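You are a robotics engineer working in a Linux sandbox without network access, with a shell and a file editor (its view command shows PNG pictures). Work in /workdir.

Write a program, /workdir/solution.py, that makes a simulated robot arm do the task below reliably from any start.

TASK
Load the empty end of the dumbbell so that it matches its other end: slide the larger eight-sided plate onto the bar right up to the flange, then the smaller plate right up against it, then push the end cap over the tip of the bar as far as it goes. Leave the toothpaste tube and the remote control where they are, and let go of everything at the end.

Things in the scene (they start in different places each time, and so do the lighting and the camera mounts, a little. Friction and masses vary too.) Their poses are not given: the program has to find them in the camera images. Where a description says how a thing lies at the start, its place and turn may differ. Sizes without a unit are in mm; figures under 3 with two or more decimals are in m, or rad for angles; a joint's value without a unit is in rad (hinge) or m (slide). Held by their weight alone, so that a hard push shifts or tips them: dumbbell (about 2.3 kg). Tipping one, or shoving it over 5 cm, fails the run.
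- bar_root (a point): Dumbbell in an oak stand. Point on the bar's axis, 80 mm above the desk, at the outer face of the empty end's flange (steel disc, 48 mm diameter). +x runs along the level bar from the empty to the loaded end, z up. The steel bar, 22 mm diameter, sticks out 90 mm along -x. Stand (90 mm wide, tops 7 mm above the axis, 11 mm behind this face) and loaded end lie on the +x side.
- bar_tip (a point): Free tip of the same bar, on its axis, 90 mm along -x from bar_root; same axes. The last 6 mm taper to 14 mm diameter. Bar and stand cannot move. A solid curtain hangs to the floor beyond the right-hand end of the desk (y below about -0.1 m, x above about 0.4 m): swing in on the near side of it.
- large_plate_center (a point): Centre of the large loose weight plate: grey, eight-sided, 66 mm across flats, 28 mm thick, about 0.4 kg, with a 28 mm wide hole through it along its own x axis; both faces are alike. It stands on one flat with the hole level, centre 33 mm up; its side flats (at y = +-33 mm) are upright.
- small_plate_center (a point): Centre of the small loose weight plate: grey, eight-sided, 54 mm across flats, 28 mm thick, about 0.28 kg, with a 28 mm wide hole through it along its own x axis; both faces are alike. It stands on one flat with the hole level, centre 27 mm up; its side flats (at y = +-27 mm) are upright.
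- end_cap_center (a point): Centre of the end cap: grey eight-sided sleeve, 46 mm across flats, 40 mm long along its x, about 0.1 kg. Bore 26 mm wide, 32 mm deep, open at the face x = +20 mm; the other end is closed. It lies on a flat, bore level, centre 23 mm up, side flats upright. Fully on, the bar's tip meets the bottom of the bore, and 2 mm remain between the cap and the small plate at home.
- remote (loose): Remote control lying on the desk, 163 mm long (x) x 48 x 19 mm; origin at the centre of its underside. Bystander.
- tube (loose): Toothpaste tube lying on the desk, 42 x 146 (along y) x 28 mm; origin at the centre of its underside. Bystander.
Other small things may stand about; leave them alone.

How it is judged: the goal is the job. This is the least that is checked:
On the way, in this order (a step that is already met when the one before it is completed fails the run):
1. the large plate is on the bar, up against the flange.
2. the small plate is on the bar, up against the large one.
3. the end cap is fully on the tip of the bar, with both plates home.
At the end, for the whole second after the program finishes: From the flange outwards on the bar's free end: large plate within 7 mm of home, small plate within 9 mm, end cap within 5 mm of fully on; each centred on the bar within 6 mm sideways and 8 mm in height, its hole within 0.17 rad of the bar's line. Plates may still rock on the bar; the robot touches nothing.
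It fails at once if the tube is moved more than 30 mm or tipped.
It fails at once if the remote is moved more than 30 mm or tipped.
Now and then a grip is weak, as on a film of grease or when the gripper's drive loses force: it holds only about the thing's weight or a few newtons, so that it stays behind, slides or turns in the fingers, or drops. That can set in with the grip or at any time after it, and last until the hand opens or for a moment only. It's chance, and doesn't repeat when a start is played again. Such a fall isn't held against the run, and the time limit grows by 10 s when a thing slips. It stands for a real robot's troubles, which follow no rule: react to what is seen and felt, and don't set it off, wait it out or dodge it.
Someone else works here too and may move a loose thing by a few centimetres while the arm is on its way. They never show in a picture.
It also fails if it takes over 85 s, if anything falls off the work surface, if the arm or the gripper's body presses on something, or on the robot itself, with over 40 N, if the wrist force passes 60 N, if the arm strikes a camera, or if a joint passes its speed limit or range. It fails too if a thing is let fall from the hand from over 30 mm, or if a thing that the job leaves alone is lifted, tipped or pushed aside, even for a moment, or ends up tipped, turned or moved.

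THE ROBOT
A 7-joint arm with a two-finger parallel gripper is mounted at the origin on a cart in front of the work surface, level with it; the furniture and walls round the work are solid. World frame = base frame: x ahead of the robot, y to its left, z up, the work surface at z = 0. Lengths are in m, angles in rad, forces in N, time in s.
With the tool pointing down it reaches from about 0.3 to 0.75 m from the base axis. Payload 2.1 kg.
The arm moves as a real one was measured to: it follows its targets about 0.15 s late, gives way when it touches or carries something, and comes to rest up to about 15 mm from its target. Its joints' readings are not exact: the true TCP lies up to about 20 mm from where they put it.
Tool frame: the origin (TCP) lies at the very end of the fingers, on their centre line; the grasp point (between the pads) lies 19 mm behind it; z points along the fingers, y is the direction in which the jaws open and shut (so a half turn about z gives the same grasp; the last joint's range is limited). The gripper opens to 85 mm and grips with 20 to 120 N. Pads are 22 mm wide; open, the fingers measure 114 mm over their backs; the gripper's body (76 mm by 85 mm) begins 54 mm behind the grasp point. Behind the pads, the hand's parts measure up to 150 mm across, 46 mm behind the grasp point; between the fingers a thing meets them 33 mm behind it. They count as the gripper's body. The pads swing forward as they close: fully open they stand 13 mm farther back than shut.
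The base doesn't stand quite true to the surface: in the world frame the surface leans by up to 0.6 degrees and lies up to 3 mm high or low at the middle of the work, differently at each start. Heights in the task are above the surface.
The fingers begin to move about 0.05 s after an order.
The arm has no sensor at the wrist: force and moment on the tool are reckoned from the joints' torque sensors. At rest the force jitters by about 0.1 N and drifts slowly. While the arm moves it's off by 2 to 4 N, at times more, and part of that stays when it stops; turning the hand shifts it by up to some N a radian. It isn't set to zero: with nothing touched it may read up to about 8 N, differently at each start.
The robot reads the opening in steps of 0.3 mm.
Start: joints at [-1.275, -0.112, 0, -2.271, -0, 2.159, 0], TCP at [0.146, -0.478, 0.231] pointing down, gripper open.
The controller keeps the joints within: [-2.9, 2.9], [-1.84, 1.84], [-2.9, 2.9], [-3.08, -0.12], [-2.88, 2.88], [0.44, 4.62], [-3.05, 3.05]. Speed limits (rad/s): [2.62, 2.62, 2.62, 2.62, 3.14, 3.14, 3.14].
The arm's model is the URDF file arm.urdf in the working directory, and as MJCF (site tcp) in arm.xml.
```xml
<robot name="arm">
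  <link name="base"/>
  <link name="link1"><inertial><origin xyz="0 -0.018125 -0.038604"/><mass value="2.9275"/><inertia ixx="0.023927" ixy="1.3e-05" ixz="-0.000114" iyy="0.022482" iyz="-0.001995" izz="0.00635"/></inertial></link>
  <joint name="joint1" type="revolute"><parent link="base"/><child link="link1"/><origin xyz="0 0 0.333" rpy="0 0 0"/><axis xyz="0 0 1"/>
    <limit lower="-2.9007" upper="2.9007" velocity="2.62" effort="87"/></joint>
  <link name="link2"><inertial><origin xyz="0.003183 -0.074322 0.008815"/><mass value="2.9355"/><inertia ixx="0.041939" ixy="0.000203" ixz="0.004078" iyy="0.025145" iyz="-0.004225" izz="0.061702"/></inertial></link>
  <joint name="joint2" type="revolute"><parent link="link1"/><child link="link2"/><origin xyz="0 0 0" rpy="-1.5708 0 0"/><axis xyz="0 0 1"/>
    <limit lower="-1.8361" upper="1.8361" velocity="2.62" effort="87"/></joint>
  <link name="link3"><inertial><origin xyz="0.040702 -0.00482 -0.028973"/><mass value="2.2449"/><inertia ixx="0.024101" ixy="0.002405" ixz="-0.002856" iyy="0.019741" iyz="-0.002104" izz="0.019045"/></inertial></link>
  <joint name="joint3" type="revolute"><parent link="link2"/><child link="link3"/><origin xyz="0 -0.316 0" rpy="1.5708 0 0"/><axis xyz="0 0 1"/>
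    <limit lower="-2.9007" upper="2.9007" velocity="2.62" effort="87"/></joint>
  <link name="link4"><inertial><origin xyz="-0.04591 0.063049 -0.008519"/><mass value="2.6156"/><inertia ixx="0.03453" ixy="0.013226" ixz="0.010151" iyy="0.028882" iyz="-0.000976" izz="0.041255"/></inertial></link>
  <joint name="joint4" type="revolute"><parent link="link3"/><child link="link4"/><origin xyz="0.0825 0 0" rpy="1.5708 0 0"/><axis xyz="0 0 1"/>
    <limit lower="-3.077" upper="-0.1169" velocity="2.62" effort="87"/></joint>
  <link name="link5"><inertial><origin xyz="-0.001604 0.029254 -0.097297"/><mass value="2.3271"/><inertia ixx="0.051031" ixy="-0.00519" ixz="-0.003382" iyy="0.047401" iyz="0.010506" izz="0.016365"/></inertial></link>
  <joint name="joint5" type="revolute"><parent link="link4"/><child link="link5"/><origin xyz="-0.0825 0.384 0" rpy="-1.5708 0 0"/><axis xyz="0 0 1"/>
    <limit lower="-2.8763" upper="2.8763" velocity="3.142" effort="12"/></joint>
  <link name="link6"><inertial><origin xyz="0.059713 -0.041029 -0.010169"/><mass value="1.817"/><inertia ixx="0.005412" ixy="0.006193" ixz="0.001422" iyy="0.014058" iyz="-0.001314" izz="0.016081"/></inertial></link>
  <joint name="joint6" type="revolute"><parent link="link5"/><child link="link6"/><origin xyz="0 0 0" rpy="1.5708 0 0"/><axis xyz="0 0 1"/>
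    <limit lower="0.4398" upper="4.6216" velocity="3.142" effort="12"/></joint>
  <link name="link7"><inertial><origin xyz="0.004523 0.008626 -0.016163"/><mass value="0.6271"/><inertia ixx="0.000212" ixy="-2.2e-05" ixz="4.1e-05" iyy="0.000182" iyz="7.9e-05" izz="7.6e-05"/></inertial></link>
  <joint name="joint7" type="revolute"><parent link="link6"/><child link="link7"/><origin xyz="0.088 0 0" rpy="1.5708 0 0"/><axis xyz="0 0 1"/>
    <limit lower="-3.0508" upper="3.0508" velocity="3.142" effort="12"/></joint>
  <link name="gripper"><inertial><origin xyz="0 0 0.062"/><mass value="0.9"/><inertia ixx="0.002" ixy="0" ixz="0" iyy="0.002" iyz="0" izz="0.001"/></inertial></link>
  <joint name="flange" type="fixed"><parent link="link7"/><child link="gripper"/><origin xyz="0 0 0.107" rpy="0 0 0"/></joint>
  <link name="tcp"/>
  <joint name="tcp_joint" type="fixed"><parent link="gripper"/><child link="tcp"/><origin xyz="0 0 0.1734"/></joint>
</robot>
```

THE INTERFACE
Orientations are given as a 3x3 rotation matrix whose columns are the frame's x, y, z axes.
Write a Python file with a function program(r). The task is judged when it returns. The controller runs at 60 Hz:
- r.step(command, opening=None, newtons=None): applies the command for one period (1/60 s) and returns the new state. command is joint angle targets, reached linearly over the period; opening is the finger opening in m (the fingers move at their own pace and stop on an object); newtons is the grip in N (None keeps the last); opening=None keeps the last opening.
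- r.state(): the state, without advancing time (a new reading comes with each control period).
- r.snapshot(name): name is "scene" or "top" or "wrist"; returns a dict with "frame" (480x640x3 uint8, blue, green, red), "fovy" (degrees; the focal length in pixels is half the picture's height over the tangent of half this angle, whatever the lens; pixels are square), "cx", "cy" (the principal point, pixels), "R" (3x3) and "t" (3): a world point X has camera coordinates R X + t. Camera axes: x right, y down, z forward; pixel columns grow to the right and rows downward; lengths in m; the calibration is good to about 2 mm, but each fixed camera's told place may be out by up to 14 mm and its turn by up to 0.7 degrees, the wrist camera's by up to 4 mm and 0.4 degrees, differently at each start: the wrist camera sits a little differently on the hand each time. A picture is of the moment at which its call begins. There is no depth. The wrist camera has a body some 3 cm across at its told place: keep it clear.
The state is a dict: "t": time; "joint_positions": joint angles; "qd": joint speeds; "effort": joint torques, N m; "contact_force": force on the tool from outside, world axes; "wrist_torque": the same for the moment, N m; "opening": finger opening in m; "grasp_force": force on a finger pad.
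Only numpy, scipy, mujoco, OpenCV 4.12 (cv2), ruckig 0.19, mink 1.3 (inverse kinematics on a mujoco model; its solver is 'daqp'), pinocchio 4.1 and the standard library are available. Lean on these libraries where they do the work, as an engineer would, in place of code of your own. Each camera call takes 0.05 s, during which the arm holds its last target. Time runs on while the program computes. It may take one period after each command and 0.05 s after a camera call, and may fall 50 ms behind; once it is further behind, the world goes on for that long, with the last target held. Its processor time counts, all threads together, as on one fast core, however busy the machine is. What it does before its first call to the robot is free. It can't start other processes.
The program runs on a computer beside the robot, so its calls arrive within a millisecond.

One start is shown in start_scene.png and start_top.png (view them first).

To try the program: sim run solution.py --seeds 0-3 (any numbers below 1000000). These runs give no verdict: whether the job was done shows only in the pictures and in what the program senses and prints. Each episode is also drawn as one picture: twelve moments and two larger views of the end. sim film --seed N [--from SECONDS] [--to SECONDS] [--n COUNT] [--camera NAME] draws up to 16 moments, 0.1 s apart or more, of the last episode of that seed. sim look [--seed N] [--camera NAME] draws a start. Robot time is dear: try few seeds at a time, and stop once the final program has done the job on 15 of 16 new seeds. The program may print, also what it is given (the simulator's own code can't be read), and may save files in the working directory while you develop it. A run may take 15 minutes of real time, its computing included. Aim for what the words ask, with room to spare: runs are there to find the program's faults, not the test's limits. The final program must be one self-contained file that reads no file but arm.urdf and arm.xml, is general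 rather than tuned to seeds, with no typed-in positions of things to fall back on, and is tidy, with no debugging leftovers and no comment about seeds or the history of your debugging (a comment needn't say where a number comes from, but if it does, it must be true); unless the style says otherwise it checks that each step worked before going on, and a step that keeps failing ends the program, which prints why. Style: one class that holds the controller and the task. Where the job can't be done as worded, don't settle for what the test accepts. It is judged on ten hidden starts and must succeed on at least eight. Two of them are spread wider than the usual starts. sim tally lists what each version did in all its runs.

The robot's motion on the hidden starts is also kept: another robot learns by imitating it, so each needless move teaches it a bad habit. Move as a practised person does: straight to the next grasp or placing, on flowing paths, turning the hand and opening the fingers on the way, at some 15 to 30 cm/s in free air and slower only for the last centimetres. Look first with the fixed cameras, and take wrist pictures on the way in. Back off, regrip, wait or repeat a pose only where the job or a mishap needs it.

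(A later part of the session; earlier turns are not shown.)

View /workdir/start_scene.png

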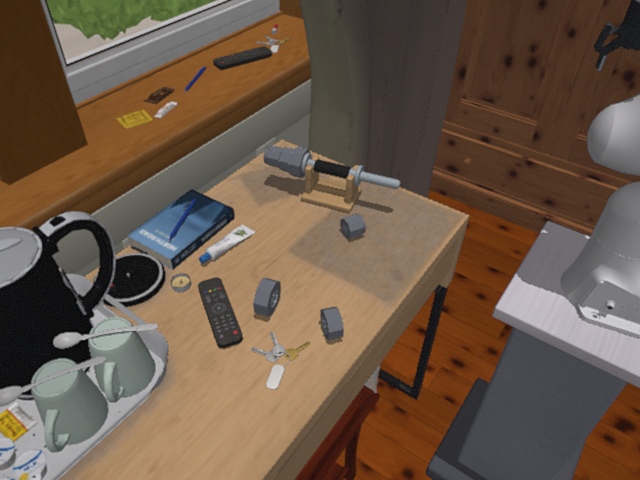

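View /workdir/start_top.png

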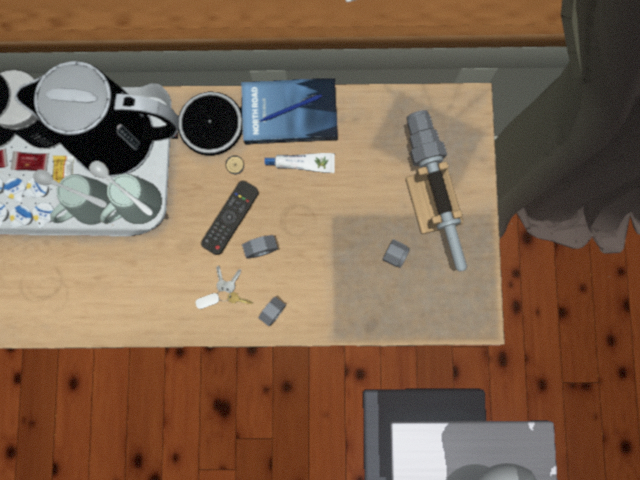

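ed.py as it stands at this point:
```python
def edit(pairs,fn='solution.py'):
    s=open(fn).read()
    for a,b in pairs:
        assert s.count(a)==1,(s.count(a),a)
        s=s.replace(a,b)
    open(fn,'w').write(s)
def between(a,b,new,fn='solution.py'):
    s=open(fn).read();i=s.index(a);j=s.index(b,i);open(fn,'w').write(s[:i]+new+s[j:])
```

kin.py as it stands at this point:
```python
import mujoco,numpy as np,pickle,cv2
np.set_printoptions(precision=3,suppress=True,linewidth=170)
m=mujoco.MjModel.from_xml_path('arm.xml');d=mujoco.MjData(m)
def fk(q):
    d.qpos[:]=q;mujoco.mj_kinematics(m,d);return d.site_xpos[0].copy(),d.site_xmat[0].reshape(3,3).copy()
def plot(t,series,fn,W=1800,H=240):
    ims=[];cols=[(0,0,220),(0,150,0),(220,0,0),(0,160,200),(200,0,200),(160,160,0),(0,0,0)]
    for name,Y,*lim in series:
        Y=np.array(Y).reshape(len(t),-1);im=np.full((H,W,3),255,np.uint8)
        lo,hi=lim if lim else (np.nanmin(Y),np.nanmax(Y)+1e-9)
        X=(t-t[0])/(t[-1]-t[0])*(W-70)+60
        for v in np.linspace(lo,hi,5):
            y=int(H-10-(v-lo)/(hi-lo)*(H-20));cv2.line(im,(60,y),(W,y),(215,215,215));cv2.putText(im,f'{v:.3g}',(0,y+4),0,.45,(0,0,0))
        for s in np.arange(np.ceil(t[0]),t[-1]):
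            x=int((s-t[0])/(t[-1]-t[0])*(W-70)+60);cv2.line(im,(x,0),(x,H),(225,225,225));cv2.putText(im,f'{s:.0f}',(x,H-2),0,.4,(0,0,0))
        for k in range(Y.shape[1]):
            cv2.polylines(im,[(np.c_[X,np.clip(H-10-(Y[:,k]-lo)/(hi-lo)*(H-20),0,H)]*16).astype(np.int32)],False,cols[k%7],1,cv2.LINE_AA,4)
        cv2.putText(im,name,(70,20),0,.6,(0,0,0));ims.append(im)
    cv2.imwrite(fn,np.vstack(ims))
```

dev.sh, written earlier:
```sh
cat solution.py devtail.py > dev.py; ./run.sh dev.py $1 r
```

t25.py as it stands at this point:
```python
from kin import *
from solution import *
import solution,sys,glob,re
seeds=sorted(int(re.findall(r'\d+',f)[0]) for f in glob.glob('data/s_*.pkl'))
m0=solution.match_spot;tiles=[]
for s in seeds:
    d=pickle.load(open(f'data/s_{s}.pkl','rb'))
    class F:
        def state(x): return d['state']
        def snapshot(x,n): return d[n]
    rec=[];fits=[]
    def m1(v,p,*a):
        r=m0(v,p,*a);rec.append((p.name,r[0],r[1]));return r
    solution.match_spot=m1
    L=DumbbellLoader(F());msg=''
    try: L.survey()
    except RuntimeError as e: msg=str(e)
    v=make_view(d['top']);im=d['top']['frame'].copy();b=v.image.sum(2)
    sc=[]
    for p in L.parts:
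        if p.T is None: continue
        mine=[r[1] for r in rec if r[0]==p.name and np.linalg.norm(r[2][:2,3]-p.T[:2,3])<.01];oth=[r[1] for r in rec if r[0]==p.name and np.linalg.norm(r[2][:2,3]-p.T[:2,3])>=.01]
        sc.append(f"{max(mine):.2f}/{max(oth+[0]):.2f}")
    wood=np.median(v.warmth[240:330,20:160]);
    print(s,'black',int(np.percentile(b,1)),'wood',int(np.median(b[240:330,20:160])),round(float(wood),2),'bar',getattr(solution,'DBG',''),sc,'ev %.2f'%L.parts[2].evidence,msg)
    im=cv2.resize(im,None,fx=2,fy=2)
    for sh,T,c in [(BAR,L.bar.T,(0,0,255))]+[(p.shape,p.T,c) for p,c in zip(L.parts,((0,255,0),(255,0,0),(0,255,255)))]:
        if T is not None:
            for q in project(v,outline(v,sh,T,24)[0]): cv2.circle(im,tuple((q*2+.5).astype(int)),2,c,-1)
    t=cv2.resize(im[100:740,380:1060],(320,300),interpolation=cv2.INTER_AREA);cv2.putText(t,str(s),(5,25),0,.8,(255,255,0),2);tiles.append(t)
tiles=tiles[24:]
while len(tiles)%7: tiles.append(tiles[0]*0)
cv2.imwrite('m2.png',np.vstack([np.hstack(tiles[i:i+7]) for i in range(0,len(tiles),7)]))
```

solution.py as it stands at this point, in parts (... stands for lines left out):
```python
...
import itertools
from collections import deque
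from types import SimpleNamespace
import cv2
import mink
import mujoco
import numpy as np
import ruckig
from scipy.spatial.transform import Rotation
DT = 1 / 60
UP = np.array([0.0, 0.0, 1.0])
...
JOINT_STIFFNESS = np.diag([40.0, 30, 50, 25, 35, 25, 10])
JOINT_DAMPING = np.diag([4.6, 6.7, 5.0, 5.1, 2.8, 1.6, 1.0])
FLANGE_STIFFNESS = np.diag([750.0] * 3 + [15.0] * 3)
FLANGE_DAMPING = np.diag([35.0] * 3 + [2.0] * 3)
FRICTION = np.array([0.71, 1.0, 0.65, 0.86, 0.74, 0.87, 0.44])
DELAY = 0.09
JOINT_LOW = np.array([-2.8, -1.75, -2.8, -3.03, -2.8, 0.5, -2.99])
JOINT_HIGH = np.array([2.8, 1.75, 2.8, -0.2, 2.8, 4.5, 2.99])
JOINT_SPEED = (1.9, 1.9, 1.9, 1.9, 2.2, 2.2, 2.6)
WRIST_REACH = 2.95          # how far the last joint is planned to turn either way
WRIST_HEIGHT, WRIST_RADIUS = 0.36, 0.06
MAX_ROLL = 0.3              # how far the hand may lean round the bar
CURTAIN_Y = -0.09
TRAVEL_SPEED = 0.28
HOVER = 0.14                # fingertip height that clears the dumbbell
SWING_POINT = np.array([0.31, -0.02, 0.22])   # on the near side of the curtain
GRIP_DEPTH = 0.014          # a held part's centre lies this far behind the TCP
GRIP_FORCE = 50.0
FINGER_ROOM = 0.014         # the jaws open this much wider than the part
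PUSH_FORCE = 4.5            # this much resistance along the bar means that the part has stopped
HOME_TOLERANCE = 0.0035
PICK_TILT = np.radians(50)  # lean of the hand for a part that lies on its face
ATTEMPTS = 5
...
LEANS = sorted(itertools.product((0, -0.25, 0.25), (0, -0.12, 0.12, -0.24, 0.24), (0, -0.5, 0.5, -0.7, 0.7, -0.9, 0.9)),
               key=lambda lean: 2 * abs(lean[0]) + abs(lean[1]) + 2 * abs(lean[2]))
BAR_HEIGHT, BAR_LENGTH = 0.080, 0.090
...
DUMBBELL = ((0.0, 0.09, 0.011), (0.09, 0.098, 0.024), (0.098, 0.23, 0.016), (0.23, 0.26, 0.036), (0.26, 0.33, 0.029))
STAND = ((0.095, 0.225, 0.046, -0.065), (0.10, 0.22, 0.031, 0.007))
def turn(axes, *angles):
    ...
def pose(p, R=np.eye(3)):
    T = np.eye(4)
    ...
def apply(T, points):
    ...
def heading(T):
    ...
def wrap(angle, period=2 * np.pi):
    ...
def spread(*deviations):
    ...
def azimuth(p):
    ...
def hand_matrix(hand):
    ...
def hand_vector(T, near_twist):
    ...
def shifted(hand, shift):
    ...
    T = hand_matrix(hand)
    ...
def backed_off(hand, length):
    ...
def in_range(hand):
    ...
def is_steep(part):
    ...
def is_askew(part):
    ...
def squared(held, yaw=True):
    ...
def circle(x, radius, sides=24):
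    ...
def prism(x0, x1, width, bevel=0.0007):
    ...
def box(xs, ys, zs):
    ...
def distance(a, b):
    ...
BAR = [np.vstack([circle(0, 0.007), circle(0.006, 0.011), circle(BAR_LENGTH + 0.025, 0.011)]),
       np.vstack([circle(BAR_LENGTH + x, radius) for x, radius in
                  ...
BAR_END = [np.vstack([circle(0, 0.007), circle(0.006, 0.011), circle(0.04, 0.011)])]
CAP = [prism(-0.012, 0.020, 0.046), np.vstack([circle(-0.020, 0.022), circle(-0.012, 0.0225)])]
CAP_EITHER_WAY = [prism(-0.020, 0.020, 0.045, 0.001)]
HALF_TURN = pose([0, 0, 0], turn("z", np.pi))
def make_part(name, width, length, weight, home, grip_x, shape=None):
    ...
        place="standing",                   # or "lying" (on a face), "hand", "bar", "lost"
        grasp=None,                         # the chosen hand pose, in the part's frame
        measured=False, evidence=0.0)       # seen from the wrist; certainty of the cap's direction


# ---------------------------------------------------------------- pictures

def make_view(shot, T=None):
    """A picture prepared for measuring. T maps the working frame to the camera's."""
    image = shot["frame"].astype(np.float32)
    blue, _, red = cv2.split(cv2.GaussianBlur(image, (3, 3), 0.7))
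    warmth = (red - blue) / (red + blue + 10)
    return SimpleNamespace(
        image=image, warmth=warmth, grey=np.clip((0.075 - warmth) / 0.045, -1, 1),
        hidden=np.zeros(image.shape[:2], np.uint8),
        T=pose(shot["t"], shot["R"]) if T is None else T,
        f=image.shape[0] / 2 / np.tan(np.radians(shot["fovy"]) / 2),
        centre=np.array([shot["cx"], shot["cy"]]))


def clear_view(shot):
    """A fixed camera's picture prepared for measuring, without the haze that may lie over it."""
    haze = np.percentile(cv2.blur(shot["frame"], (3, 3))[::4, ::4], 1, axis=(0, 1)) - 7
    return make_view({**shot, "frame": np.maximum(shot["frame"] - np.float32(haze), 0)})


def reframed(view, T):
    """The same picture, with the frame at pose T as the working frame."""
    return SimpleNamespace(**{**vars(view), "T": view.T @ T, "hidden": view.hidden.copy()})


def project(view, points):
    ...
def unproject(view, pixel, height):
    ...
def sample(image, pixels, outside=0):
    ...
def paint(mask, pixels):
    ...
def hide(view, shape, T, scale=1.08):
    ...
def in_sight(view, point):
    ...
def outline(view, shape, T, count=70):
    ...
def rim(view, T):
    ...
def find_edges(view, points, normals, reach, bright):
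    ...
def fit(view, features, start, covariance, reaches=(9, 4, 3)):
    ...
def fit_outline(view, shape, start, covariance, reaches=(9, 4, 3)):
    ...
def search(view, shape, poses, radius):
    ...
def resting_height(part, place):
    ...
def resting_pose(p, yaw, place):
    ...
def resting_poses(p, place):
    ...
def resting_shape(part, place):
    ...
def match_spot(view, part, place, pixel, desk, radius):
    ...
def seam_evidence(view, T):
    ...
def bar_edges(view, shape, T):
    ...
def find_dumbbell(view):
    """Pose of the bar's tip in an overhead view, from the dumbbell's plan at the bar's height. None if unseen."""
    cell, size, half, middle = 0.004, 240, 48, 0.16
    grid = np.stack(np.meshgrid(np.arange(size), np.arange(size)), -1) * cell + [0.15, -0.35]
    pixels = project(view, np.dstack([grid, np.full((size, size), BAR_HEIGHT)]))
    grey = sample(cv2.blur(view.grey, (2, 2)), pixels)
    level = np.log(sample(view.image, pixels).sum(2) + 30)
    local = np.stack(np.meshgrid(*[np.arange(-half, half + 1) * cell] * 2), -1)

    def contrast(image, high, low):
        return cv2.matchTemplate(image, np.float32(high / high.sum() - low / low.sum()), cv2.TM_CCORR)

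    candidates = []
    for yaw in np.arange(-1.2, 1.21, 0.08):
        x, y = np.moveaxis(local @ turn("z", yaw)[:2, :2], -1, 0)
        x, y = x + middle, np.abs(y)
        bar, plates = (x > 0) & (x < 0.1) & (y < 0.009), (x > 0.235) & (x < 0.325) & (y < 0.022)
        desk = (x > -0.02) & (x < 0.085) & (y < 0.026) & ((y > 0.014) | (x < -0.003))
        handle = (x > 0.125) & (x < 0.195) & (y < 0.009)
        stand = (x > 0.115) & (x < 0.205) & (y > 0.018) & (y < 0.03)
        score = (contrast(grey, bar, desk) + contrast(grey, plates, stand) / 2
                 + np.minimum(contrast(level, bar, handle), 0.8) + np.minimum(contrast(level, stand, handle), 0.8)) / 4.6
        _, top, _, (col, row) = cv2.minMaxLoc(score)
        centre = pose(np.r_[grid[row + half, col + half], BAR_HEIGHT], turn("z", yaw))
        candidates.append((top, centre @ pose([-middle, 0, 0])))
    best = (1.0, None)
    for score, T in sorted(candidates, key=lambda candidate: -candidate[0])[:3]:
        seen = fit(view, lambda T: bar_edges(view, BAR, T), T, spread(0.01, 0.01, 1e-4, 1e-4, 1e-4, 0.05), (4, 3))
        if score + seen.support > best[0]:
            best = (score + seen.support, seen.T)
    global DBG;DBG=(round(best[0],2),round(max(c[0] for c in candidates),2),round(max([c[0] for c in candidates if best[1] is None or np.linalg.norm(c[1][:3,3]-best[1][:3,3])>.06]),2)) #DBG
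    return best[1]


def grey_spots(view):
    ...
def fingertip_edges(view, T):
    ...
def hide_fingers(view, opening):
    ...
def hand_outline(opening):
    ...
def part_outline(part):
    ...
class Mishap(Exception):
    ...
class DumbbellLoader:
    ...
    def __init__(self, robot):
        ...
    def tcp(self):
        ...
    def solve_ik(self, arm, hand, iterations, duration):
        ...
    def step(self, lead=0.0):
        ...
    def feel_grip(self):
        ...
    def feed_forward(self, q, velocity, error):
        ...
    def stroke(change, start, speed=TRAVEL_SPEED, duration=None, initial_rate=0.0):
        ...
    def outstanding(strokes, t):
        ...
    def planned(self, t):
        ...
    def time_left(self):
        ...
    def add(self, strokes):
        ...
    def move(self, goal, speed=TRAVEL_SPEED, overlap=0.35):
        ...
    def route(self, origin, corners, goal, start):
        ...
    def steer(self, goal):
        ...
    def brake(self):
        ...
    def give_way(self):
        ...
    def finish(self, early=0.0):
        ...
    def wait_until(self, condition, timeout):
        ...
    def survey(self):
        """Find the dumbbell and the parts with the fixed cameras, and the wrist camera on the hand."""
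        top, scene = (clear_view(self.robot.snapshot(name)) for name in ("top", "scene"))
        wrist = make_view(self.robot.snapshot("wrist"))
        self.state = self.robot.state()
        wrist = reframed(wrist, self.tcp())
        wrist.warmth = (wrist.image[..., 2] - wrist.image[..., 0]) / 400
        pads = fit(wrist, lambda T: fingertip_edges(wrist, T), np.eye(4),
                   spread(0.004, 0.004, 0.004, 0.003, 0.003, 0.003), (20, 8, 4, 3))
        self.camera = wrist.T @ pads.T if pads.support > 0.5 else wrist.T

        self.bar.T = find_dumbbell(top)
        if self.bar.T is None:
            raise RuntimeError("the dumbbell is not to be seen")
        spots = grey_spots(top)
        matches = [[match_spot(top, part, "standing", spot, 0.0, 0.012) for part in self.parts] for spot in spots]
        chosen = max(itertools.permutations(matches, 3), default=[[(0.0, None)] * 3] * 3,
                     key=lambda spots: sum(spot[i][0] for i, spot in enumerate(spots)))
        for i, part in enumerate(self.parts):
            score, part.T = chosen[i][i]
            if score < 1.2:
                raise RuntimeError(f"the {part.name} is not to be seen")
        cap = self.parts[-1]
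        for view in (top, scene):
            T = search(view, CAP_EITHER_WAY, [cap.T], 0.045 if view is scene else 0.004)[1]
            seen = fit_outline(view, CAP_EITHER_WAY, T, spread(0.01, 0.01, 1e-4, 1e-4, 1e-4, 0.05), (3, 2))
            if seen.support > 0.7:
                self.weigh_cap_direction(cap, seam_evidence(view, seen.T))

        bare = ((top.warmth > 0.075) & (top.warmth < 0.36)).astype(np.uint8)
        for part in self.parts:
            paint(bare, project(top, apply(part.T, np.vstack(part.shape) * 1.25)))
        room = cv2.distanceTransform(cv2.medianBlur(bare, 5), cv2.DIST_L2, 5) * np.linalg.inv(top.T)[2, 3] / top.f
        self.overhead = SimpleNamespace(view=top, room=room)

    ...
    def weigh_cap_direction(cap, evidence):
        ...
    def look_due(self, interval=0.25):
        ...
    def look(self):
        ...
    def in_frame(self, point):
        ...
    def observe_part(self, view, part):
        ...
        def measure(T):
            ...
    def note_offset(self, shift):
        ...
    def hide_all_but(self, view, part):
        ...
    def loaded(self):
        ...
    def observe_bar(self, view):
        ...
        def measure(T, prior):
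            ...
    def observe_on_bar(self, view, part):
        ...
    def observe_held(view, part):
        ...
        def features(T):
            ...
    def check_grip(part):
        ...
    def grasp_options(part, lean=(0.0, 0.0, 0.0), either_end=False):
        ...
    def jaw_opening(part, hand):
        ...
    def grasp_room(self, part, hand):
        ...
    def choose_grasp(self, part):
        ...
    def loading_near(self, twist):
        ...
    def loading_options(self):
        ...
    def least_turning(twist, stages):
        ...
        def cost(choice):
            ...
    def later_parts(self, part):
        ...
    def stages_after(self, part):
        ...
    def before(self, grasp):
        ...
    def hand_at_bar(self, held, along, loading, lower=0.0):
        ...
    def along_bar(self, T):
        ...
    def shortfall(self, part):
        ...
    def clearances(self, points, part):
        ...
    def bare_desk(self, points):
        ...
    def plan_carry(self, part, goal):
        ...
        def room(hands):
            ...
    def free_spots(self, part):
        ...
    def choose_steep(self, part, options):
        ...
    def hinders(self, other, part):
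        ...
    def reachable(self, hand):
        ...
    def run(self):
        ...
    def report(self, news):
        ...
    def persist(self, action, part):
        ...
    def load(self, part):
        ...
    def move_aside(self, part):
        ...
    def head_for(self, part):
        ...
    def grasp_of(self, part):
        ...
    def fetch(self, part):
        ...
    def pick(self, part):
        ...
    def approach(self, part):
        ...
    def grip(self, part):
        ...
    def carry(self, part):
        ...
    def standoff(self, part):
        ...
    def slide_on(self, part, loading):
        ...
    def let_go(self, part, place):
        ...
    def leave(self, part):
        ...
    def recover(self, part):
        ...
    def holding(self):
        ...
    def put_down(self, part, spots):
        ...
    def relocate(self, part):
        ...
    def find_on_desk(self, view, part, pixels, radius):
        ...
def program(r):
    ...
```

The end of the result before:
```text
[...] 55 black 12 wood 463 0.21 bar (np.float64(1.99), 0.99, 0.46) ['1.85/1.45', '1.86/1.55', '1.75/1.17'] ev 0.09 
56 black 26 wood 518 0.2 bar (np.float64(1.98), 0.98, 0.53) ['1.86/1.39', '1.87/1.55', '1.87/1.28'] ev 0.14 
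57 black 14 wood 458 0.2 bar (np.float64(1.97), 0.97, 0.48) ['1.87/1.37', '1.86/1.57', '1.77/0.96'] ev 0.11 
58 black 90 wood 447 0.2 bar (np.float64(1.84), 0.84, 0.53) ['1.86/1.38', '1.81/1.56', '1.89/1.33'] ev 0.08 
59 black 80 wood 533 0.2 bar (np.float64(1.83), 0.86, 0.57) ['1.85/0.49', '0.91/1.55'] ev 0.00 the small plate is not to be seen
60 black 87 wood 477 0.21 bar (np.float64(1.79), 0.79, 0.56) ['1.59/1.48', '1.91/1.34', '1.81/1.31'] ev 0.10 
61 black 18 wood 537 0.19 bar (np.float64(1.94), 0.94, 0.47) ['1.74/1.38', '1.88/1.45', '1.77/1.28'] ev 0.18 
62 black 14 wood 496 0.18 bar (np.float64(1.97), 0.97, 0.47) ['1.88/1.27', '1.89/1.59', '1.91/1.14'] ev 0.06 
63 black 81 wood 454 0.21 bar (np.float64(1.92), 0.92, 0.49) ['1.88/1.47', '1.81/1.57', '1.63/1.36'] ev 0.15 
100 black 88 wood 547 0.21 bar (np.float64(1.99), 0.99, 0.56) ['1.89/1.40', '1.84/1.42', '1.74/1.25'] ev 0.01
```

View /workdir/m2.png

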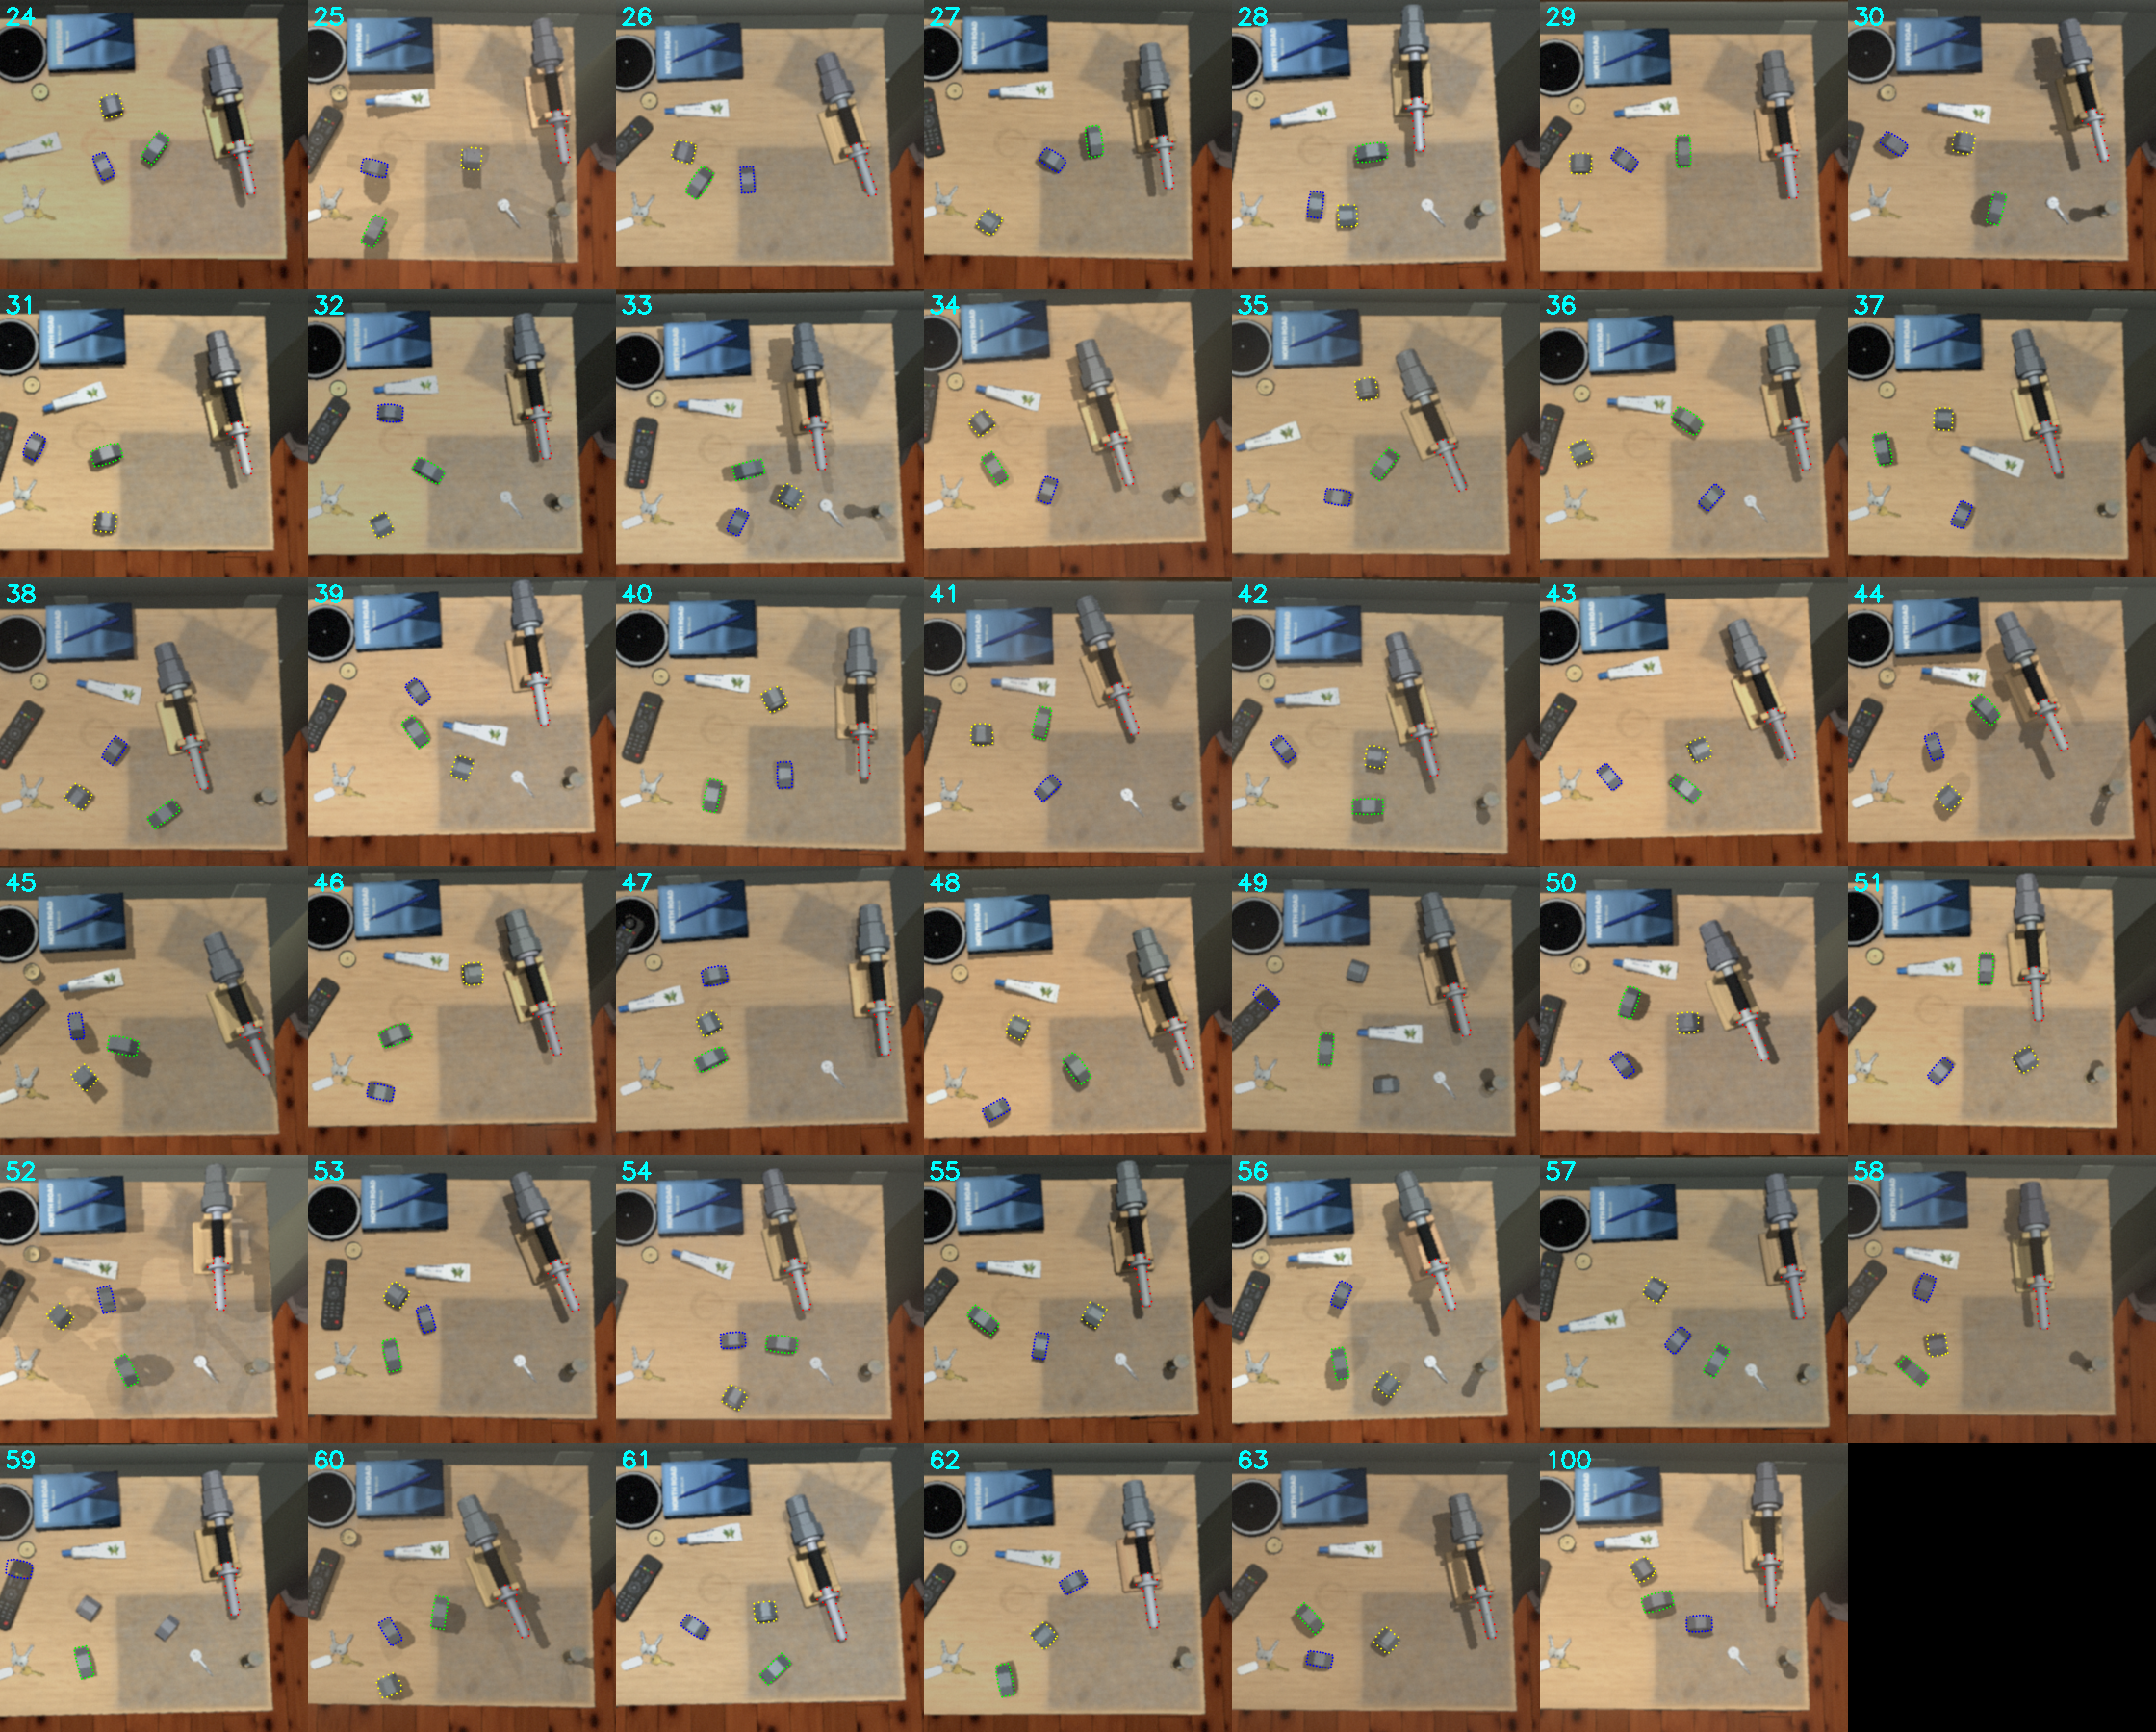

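```bash
cd /workdir && python - <<'E'
from ed import *
between("def clear_view(","def reframed(","")
edit([("""        top, scene = (clear_view(self.robot.snapshot(name)) for name in ("top", "scene"))
        wrist = make_view(self.robot.snapshot("wrist"))
""","""        top, scene, wrist = (make_view(self.robot.snapshot(name)) for name in ("top", "scene", "wrist"))
"""),("clear_view(","make_view(")])
E
cat > t26.py <<'E'
from kin import *
from solution import *
import solution,glob,re
seeds=sorted(int(re.findall(r'\d+',f)[0]) for f in glob.glob('data/s_*.pkl'));out={};R=[]
for s in seeds:
    d=pickle.load(open(f'data/s_{s}.pkl','rb'))
    class F:
        def state(x): return d['state']
        def snapshot(x,n): return d[n]
    L=DumbbellLoader(F());L.survey();v=make_view(d['top']);out[s]=(L.bar.T,[p.T for p in L.parts])
    w=[]
    for p in L.parts:
        m=np.zeros((480,640),np.uint8);paint(m,project(v,apply(p.T,p.shape[0]*.7)));w.append(np.median(v.warmth[m>0]))
    def reg(xs,ys,z=0):
        m=np.zeros((480,640),np.uint8);paint(m,project(v,box(xs,ys,(z,))));return np.median(v.warmth[m>0])
    m=np.zeros((480,640),np.uint8);paint(m,project(v,apply(L.bar.T,box((.01,.08),(-.005,.005),(0,)))))
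    R.append([s,min(w),max(w),np.median(v.warmth[m>0]),reg((.35,.5),(.0,.24)),reg((.35,.55),(.3,.5)),solution.DBG[1],solution.DBG[2]])
pickle.dump(out,open('data/top65.pkl','wb'))
np.set_printoptions(precision=3,suppress=True,linewidth=200,threshold=9999);R=np.array(R);print(R[np.argsort(R[:,4])][[0,1,2,3,4,5,-3,-2,-1]]);print(R[np.argsort(R[:,2])][-8:]);print(R.min(0),R.max(0),(R[:,4]-R[:,2]).min())
E
python t26.py
```

```text
[[33.    -0.076 -0.075 -0.045  0.11   0.185  0.96   0.48 ]
 [61.    -0.067 -0.066 -0.046  0.112  0.186  0.94   0.47 ]
 [32.    -0.065 -0.064 -0.04   0.116  0.162  0.96   0.5  ]
 [28.    -0.057 -0.057 -0.046  0.118  0.189  0.98   0.49 ]
 [49.    -0.037 -0.029 -0.028  0.118  0.191  0.97   0.46 ]
 [57.    -0.053 -0.053 -0.053  0.121  0.194  0.97   0.47 ]
 [48.    -0.008 -0.007  0.009  0.165  0.234  0.97   0.52 ]
 [ 8.    -0.017 -0.015 -0.013  0.168  0.208  0.99   0.5  ]
 [17.     0.02   0.024  0.009  0.17   0.236  0.98   0.45 ]]
[[ 63.     -0.007   0.003  -0.029   0.142   0.209   0.97    0.44 ]
 [ 58.     -0.001   0.004  -0.031   0.137   0.203   0.96    0.44 ]
 [ 35.      0.002   0.008  -0.021   0.139   0.207   0.98    0.46 ]
 [ 25.      0.001   0.008  -0.018   0.138   0.205   0.98    0.46 ]
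 [ 41.     -0.018   0.01   -0.015   0.138   0.206   0.98    0.49 ]
 [100.      0.005   0.017   0.007   0.152   0.217   0.96    0.43 ]
 [ 34.      0.016   0.023  -0.002   0.155   0.221   0.96    0.46 ]
 [ 17.      0.02    0.024   0.009   0.17    0.236   0.98    0.45 ]]
[ 0.    -0.076 -0.075 -0.053  0.11   0.16   0.94   0.4  ] [100.      0.02    0.024   0.009   0.17    0.236   1.      0.62 ] 0.12781409174203873
```

```bash
cd /workdir && python t25.py | grep -c "not to be"; sed -i '/#DBG/d' solution.py && sed -i 's/    best = (1.0, None)/    best = (1.4, None)/' solution.py && cat > t27.py <<'E'
from kin import *
from solution import *
import solution,glob,re,time
seeds=sorted(int(re.findall(r'\d+',f)[0]) for f in glob.glob('data/s_*.pkl'))
for s in seeds:
    d=pickle.load(open(f'data/s_{s}.pkl','rb'))
    class F:
        def state(x): return d['state']
        def snapshot(x,n): return d[n]
    L=DumbbellLoader(F());L.survey();msg=[]
    for o in L.parts[1:]:
        if L.hinders(o,L.parts[0]): msg.append('HINDERS '+o.name)
    for p in L.parts:
        g=L.choose_grasp(p)
        if g is None: msg.append('NONE '+p.name);continue
        H=hand_matrix(g);y=L.jaw_opening(p,g)/2
        pts=apply(H,box((-.011,0,.011),(-y-.009,-y,y,y+.009),(0,)));b=L.bare_desk(pts).min()*1000;r=L.grasp_room(p,g)*1000
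        if b<12 or r<10 or np.abs(g[4:]).max()>.01 or np.hypot(*g[:2])>.72: msg.append(f"{p.name}: bare {b:.0f} room {r:.0f} lean {np.round(g[4:],2)} reach {np.hypot(*g[:2]):.2f}")
        L.goal=L.hand_at_bar(p.grip,p.home,L.loading_options()[0]);L.goal[2]=.14
        for w in np.linspace(np.r_[L.goal[:3],0,0,0],L.goal,10): L.solve_ik(L.ik,w,6,1.)
        p.T=L.bar.T@pose([p.home,0,-.003])
    if msg: print(s,*msg,sep=' | ')
E
python t27.py
```

```text
0
1 | end cap: bare 9 room 343 lean [ 0. -0.] reach 0.53
2 | small plate: bare 11 room 35 lean [-0. -0.] reach 0.69
3 | large plate: bare 21 room 7 lean [-0.24  0.  ] reach 0.72
5 | small plate: bare 15 room 8 lean [ 0.24 -0.7 ] reach 0.48
7 | end cap: bare 4 room 275 lean [-0.  0.] reach 0.51
17 | large plate: bare 11 room 30 lean [-0.  0.] reach 0.63
20 | small plate: bare 0 room 10 lean [ 0.12 -0.  ] reach 0.70
32 | small plate: bare 39 room 190 lean [-0. -0.] reach 0.72
35 | end cap: bare 45 room 7 lean [-0. -0.] reach 0.71
36 | large plate: bare 0 room 101 lean [0. 0.] reach 0.64
37 | large plate: bare 34 room 102 lean [ 0. -0.] reach 0.72
42 | end cap: bare 62 room 10 lean [0. 0.] reach 0.55
47 | small plate: bare 36 room 63 lean [ 0. -0.] reach 0.73
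51 | HINDERS end cap
52 | small plate: bare 10 room 63 lean [-0. -0.] reach 0.64
```

```bash
cd /workdir && bash dev.sh 51,36,100 | grep -v drawn; python show.py 51 e | grep "=="; python show.py 36 e | head -12; python show.py 36 p 0 8; cp m.png a.png; python show.py 36 i "[5,6,7,8,9,10]"; cp pics/$(ls -t pics | grep _51 | head -1) f.png
```

View /workdir/f.png

View /workdir/m2.png

```text
seed 51: ran (30.71 s, 0.36 s of it while the program computed)
  peaks (forces smoothed over 0.04 s; joint_speed as a share of its limit): {'wrist_N': 10.01, 'joint_speed': 0.67}
  printed:
    15.3 s: the large plate is home, seen 0.6 mm from its place
    23.1 s: the small plate is home, seen 0.2 mm from its place
    29.1 s: the end cap is home, seen 0.1 mm from its place
    DONE 29.3 [' -0.6', ' 0.2', ' 0.1']
seed 36: ran (26.52 s, 0.24 s of it while the program computed)
  peaks (forces smoothed over 0.04 s; joint_speed as a share of its limit): {'wrist_N': 7.85, 'joint_speed': 0.67}
  printed:
    9.9 s: the large plate is home, seen 0.1 mm from its place
    16.0 s: the small plate is home, seen 0.2 mm from its place
    25.0 s: the end cap is home, seen 0.9 mm from its place
    DONE 25.1 [' 0.1', ' 0.2', ' 0.9']
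seed 100: ran (27.92 s, 0.21 s of it while the program computed)
  peaks (forces smoothed over 0.04 s; joint_speed as a share of its limit): {'wrist_N': 10.5, 'joint_speed': 0.7}
  printed:
    11.0 s: the large plate is home, seen 0.1 mm from its place
    16.9 s: the small plate is home, seen 0.2 mm from its place
    26.4 s: the end cap is home, seen 1.0 mm from its place
    DONE 26.5 [' -0.1', ' -0.2', ' 1.0']
3 run
0.15 == move_aside end cap goal [ 145.7 -478.2  229.8] [-0.   0.  -0.2]
0.15 == fetch end cap goal [ 145.7 -478.2  229.8] [-0.   0.  -0.2]
5.51 == grip end cap goal [455.6 132.6  13.9] [105.3   0.    0. ]
5.67 == put_down end cap goal [455.6 132.6  13.9] [105.3   0.    0. ]
7.62 == let_go end cap goal [436.1 211.9  14.1] [105.5  -0.   -0. ]
10.43 == grip large plate goal [657.9 219.2  26. ] [70.6 -0.   0. ]
10.59 == carry large plate goal [657.9 219.2  26. ] [70.6 -0.   0. ]
12.26 == slide_on large plate goal [484.4 105.2  74. ] [172.4   3.8   1.6]
14.39 == leave large plate goal [608.3 113.1  75.3] [174.5   4.1   1.9]
14.39 == let_go large plate goal [608.3 113.1  75.3] [174.5   4.1   1.9]
17.93 == grip small plate goal [428.8 321.1  15.9] [13.8 -0.   0. ]
18.09 == carry small plate goal [428.8 321.1  15.9] [13.8 -0.   0. ]
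20.34 == slide_on small plate goal [481.8 104.9  73.3] [173.1   4.3  -0.9]
22.23 == leave small plate goal [576.7 111.2  74.4] [174.5   4.7   0.1]
22.23 == let_go small plate goal [576.7 111.2  74.4] [174.5   4.7   0.1]
24.96 == grip end cap goal [437.2 213.6  13.1] [105.3   0.    0. ]
25.12 == carry end cap goal [437.2 213.6  13.1] [105.3   0.    0. ]
26.61 == slide_on end cap goal [480.1 104.5  74.8] [172.9   4.2  -0.2]
28.24 == leave end cap goal [546.5 108.8  74.6] [173.9   4.5   0.2]
28.24 == let_go end cap goal [546.5 108.8  74.6] [173.9   4.5   0.2]
2.01 #3 bar False [477.9 -19.   80. ] [ 9.7 -0.   0. ]  0ms
2.27 #4 bar False [477.9 -19.   80. ] [ 9.7 -0.   0. ]  0ms
2.76 #5 bar False [477.9 -19.   80. ] [ 9.7 -0.   0. ]  0ms
3.02 #6 bar False [477.9 -19.   80. ] [ 9.7 -0.   0. ]  1ms
3.02 #6 part False [596.2 230.7  32.9] [145.   0.  -0.] sup 0.93/28 16ms
3.29 #7 bar False [477.9 -19.   80. ] [ 9.7 -0.   0. ]  0ms
3.29 #7 part False [596.2 230.7  32.9] [145.   0.  -0.]  6ms
3.56 #8 bar False [477.9 -19.   80. ] [ 9.7 -0.   0. ]  0ms
3.56 #8 part True [619.  230.3  38.3] [144.2   0.    0. ] sup 0.87/47 8ms
3.83 #9 bar False [500.6 -19.5  85.4] [ 9.7 -0.   0. ]  0ms
3.83 #9 part True [617.4 229.3  40.1] [144.3   0.    0. ] sup 1.00/70 4ms
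4.09 #10 bar False [500.6 -19.5  86.2] [ 9.7 -0.   0. ]  0ms
late steps []
```

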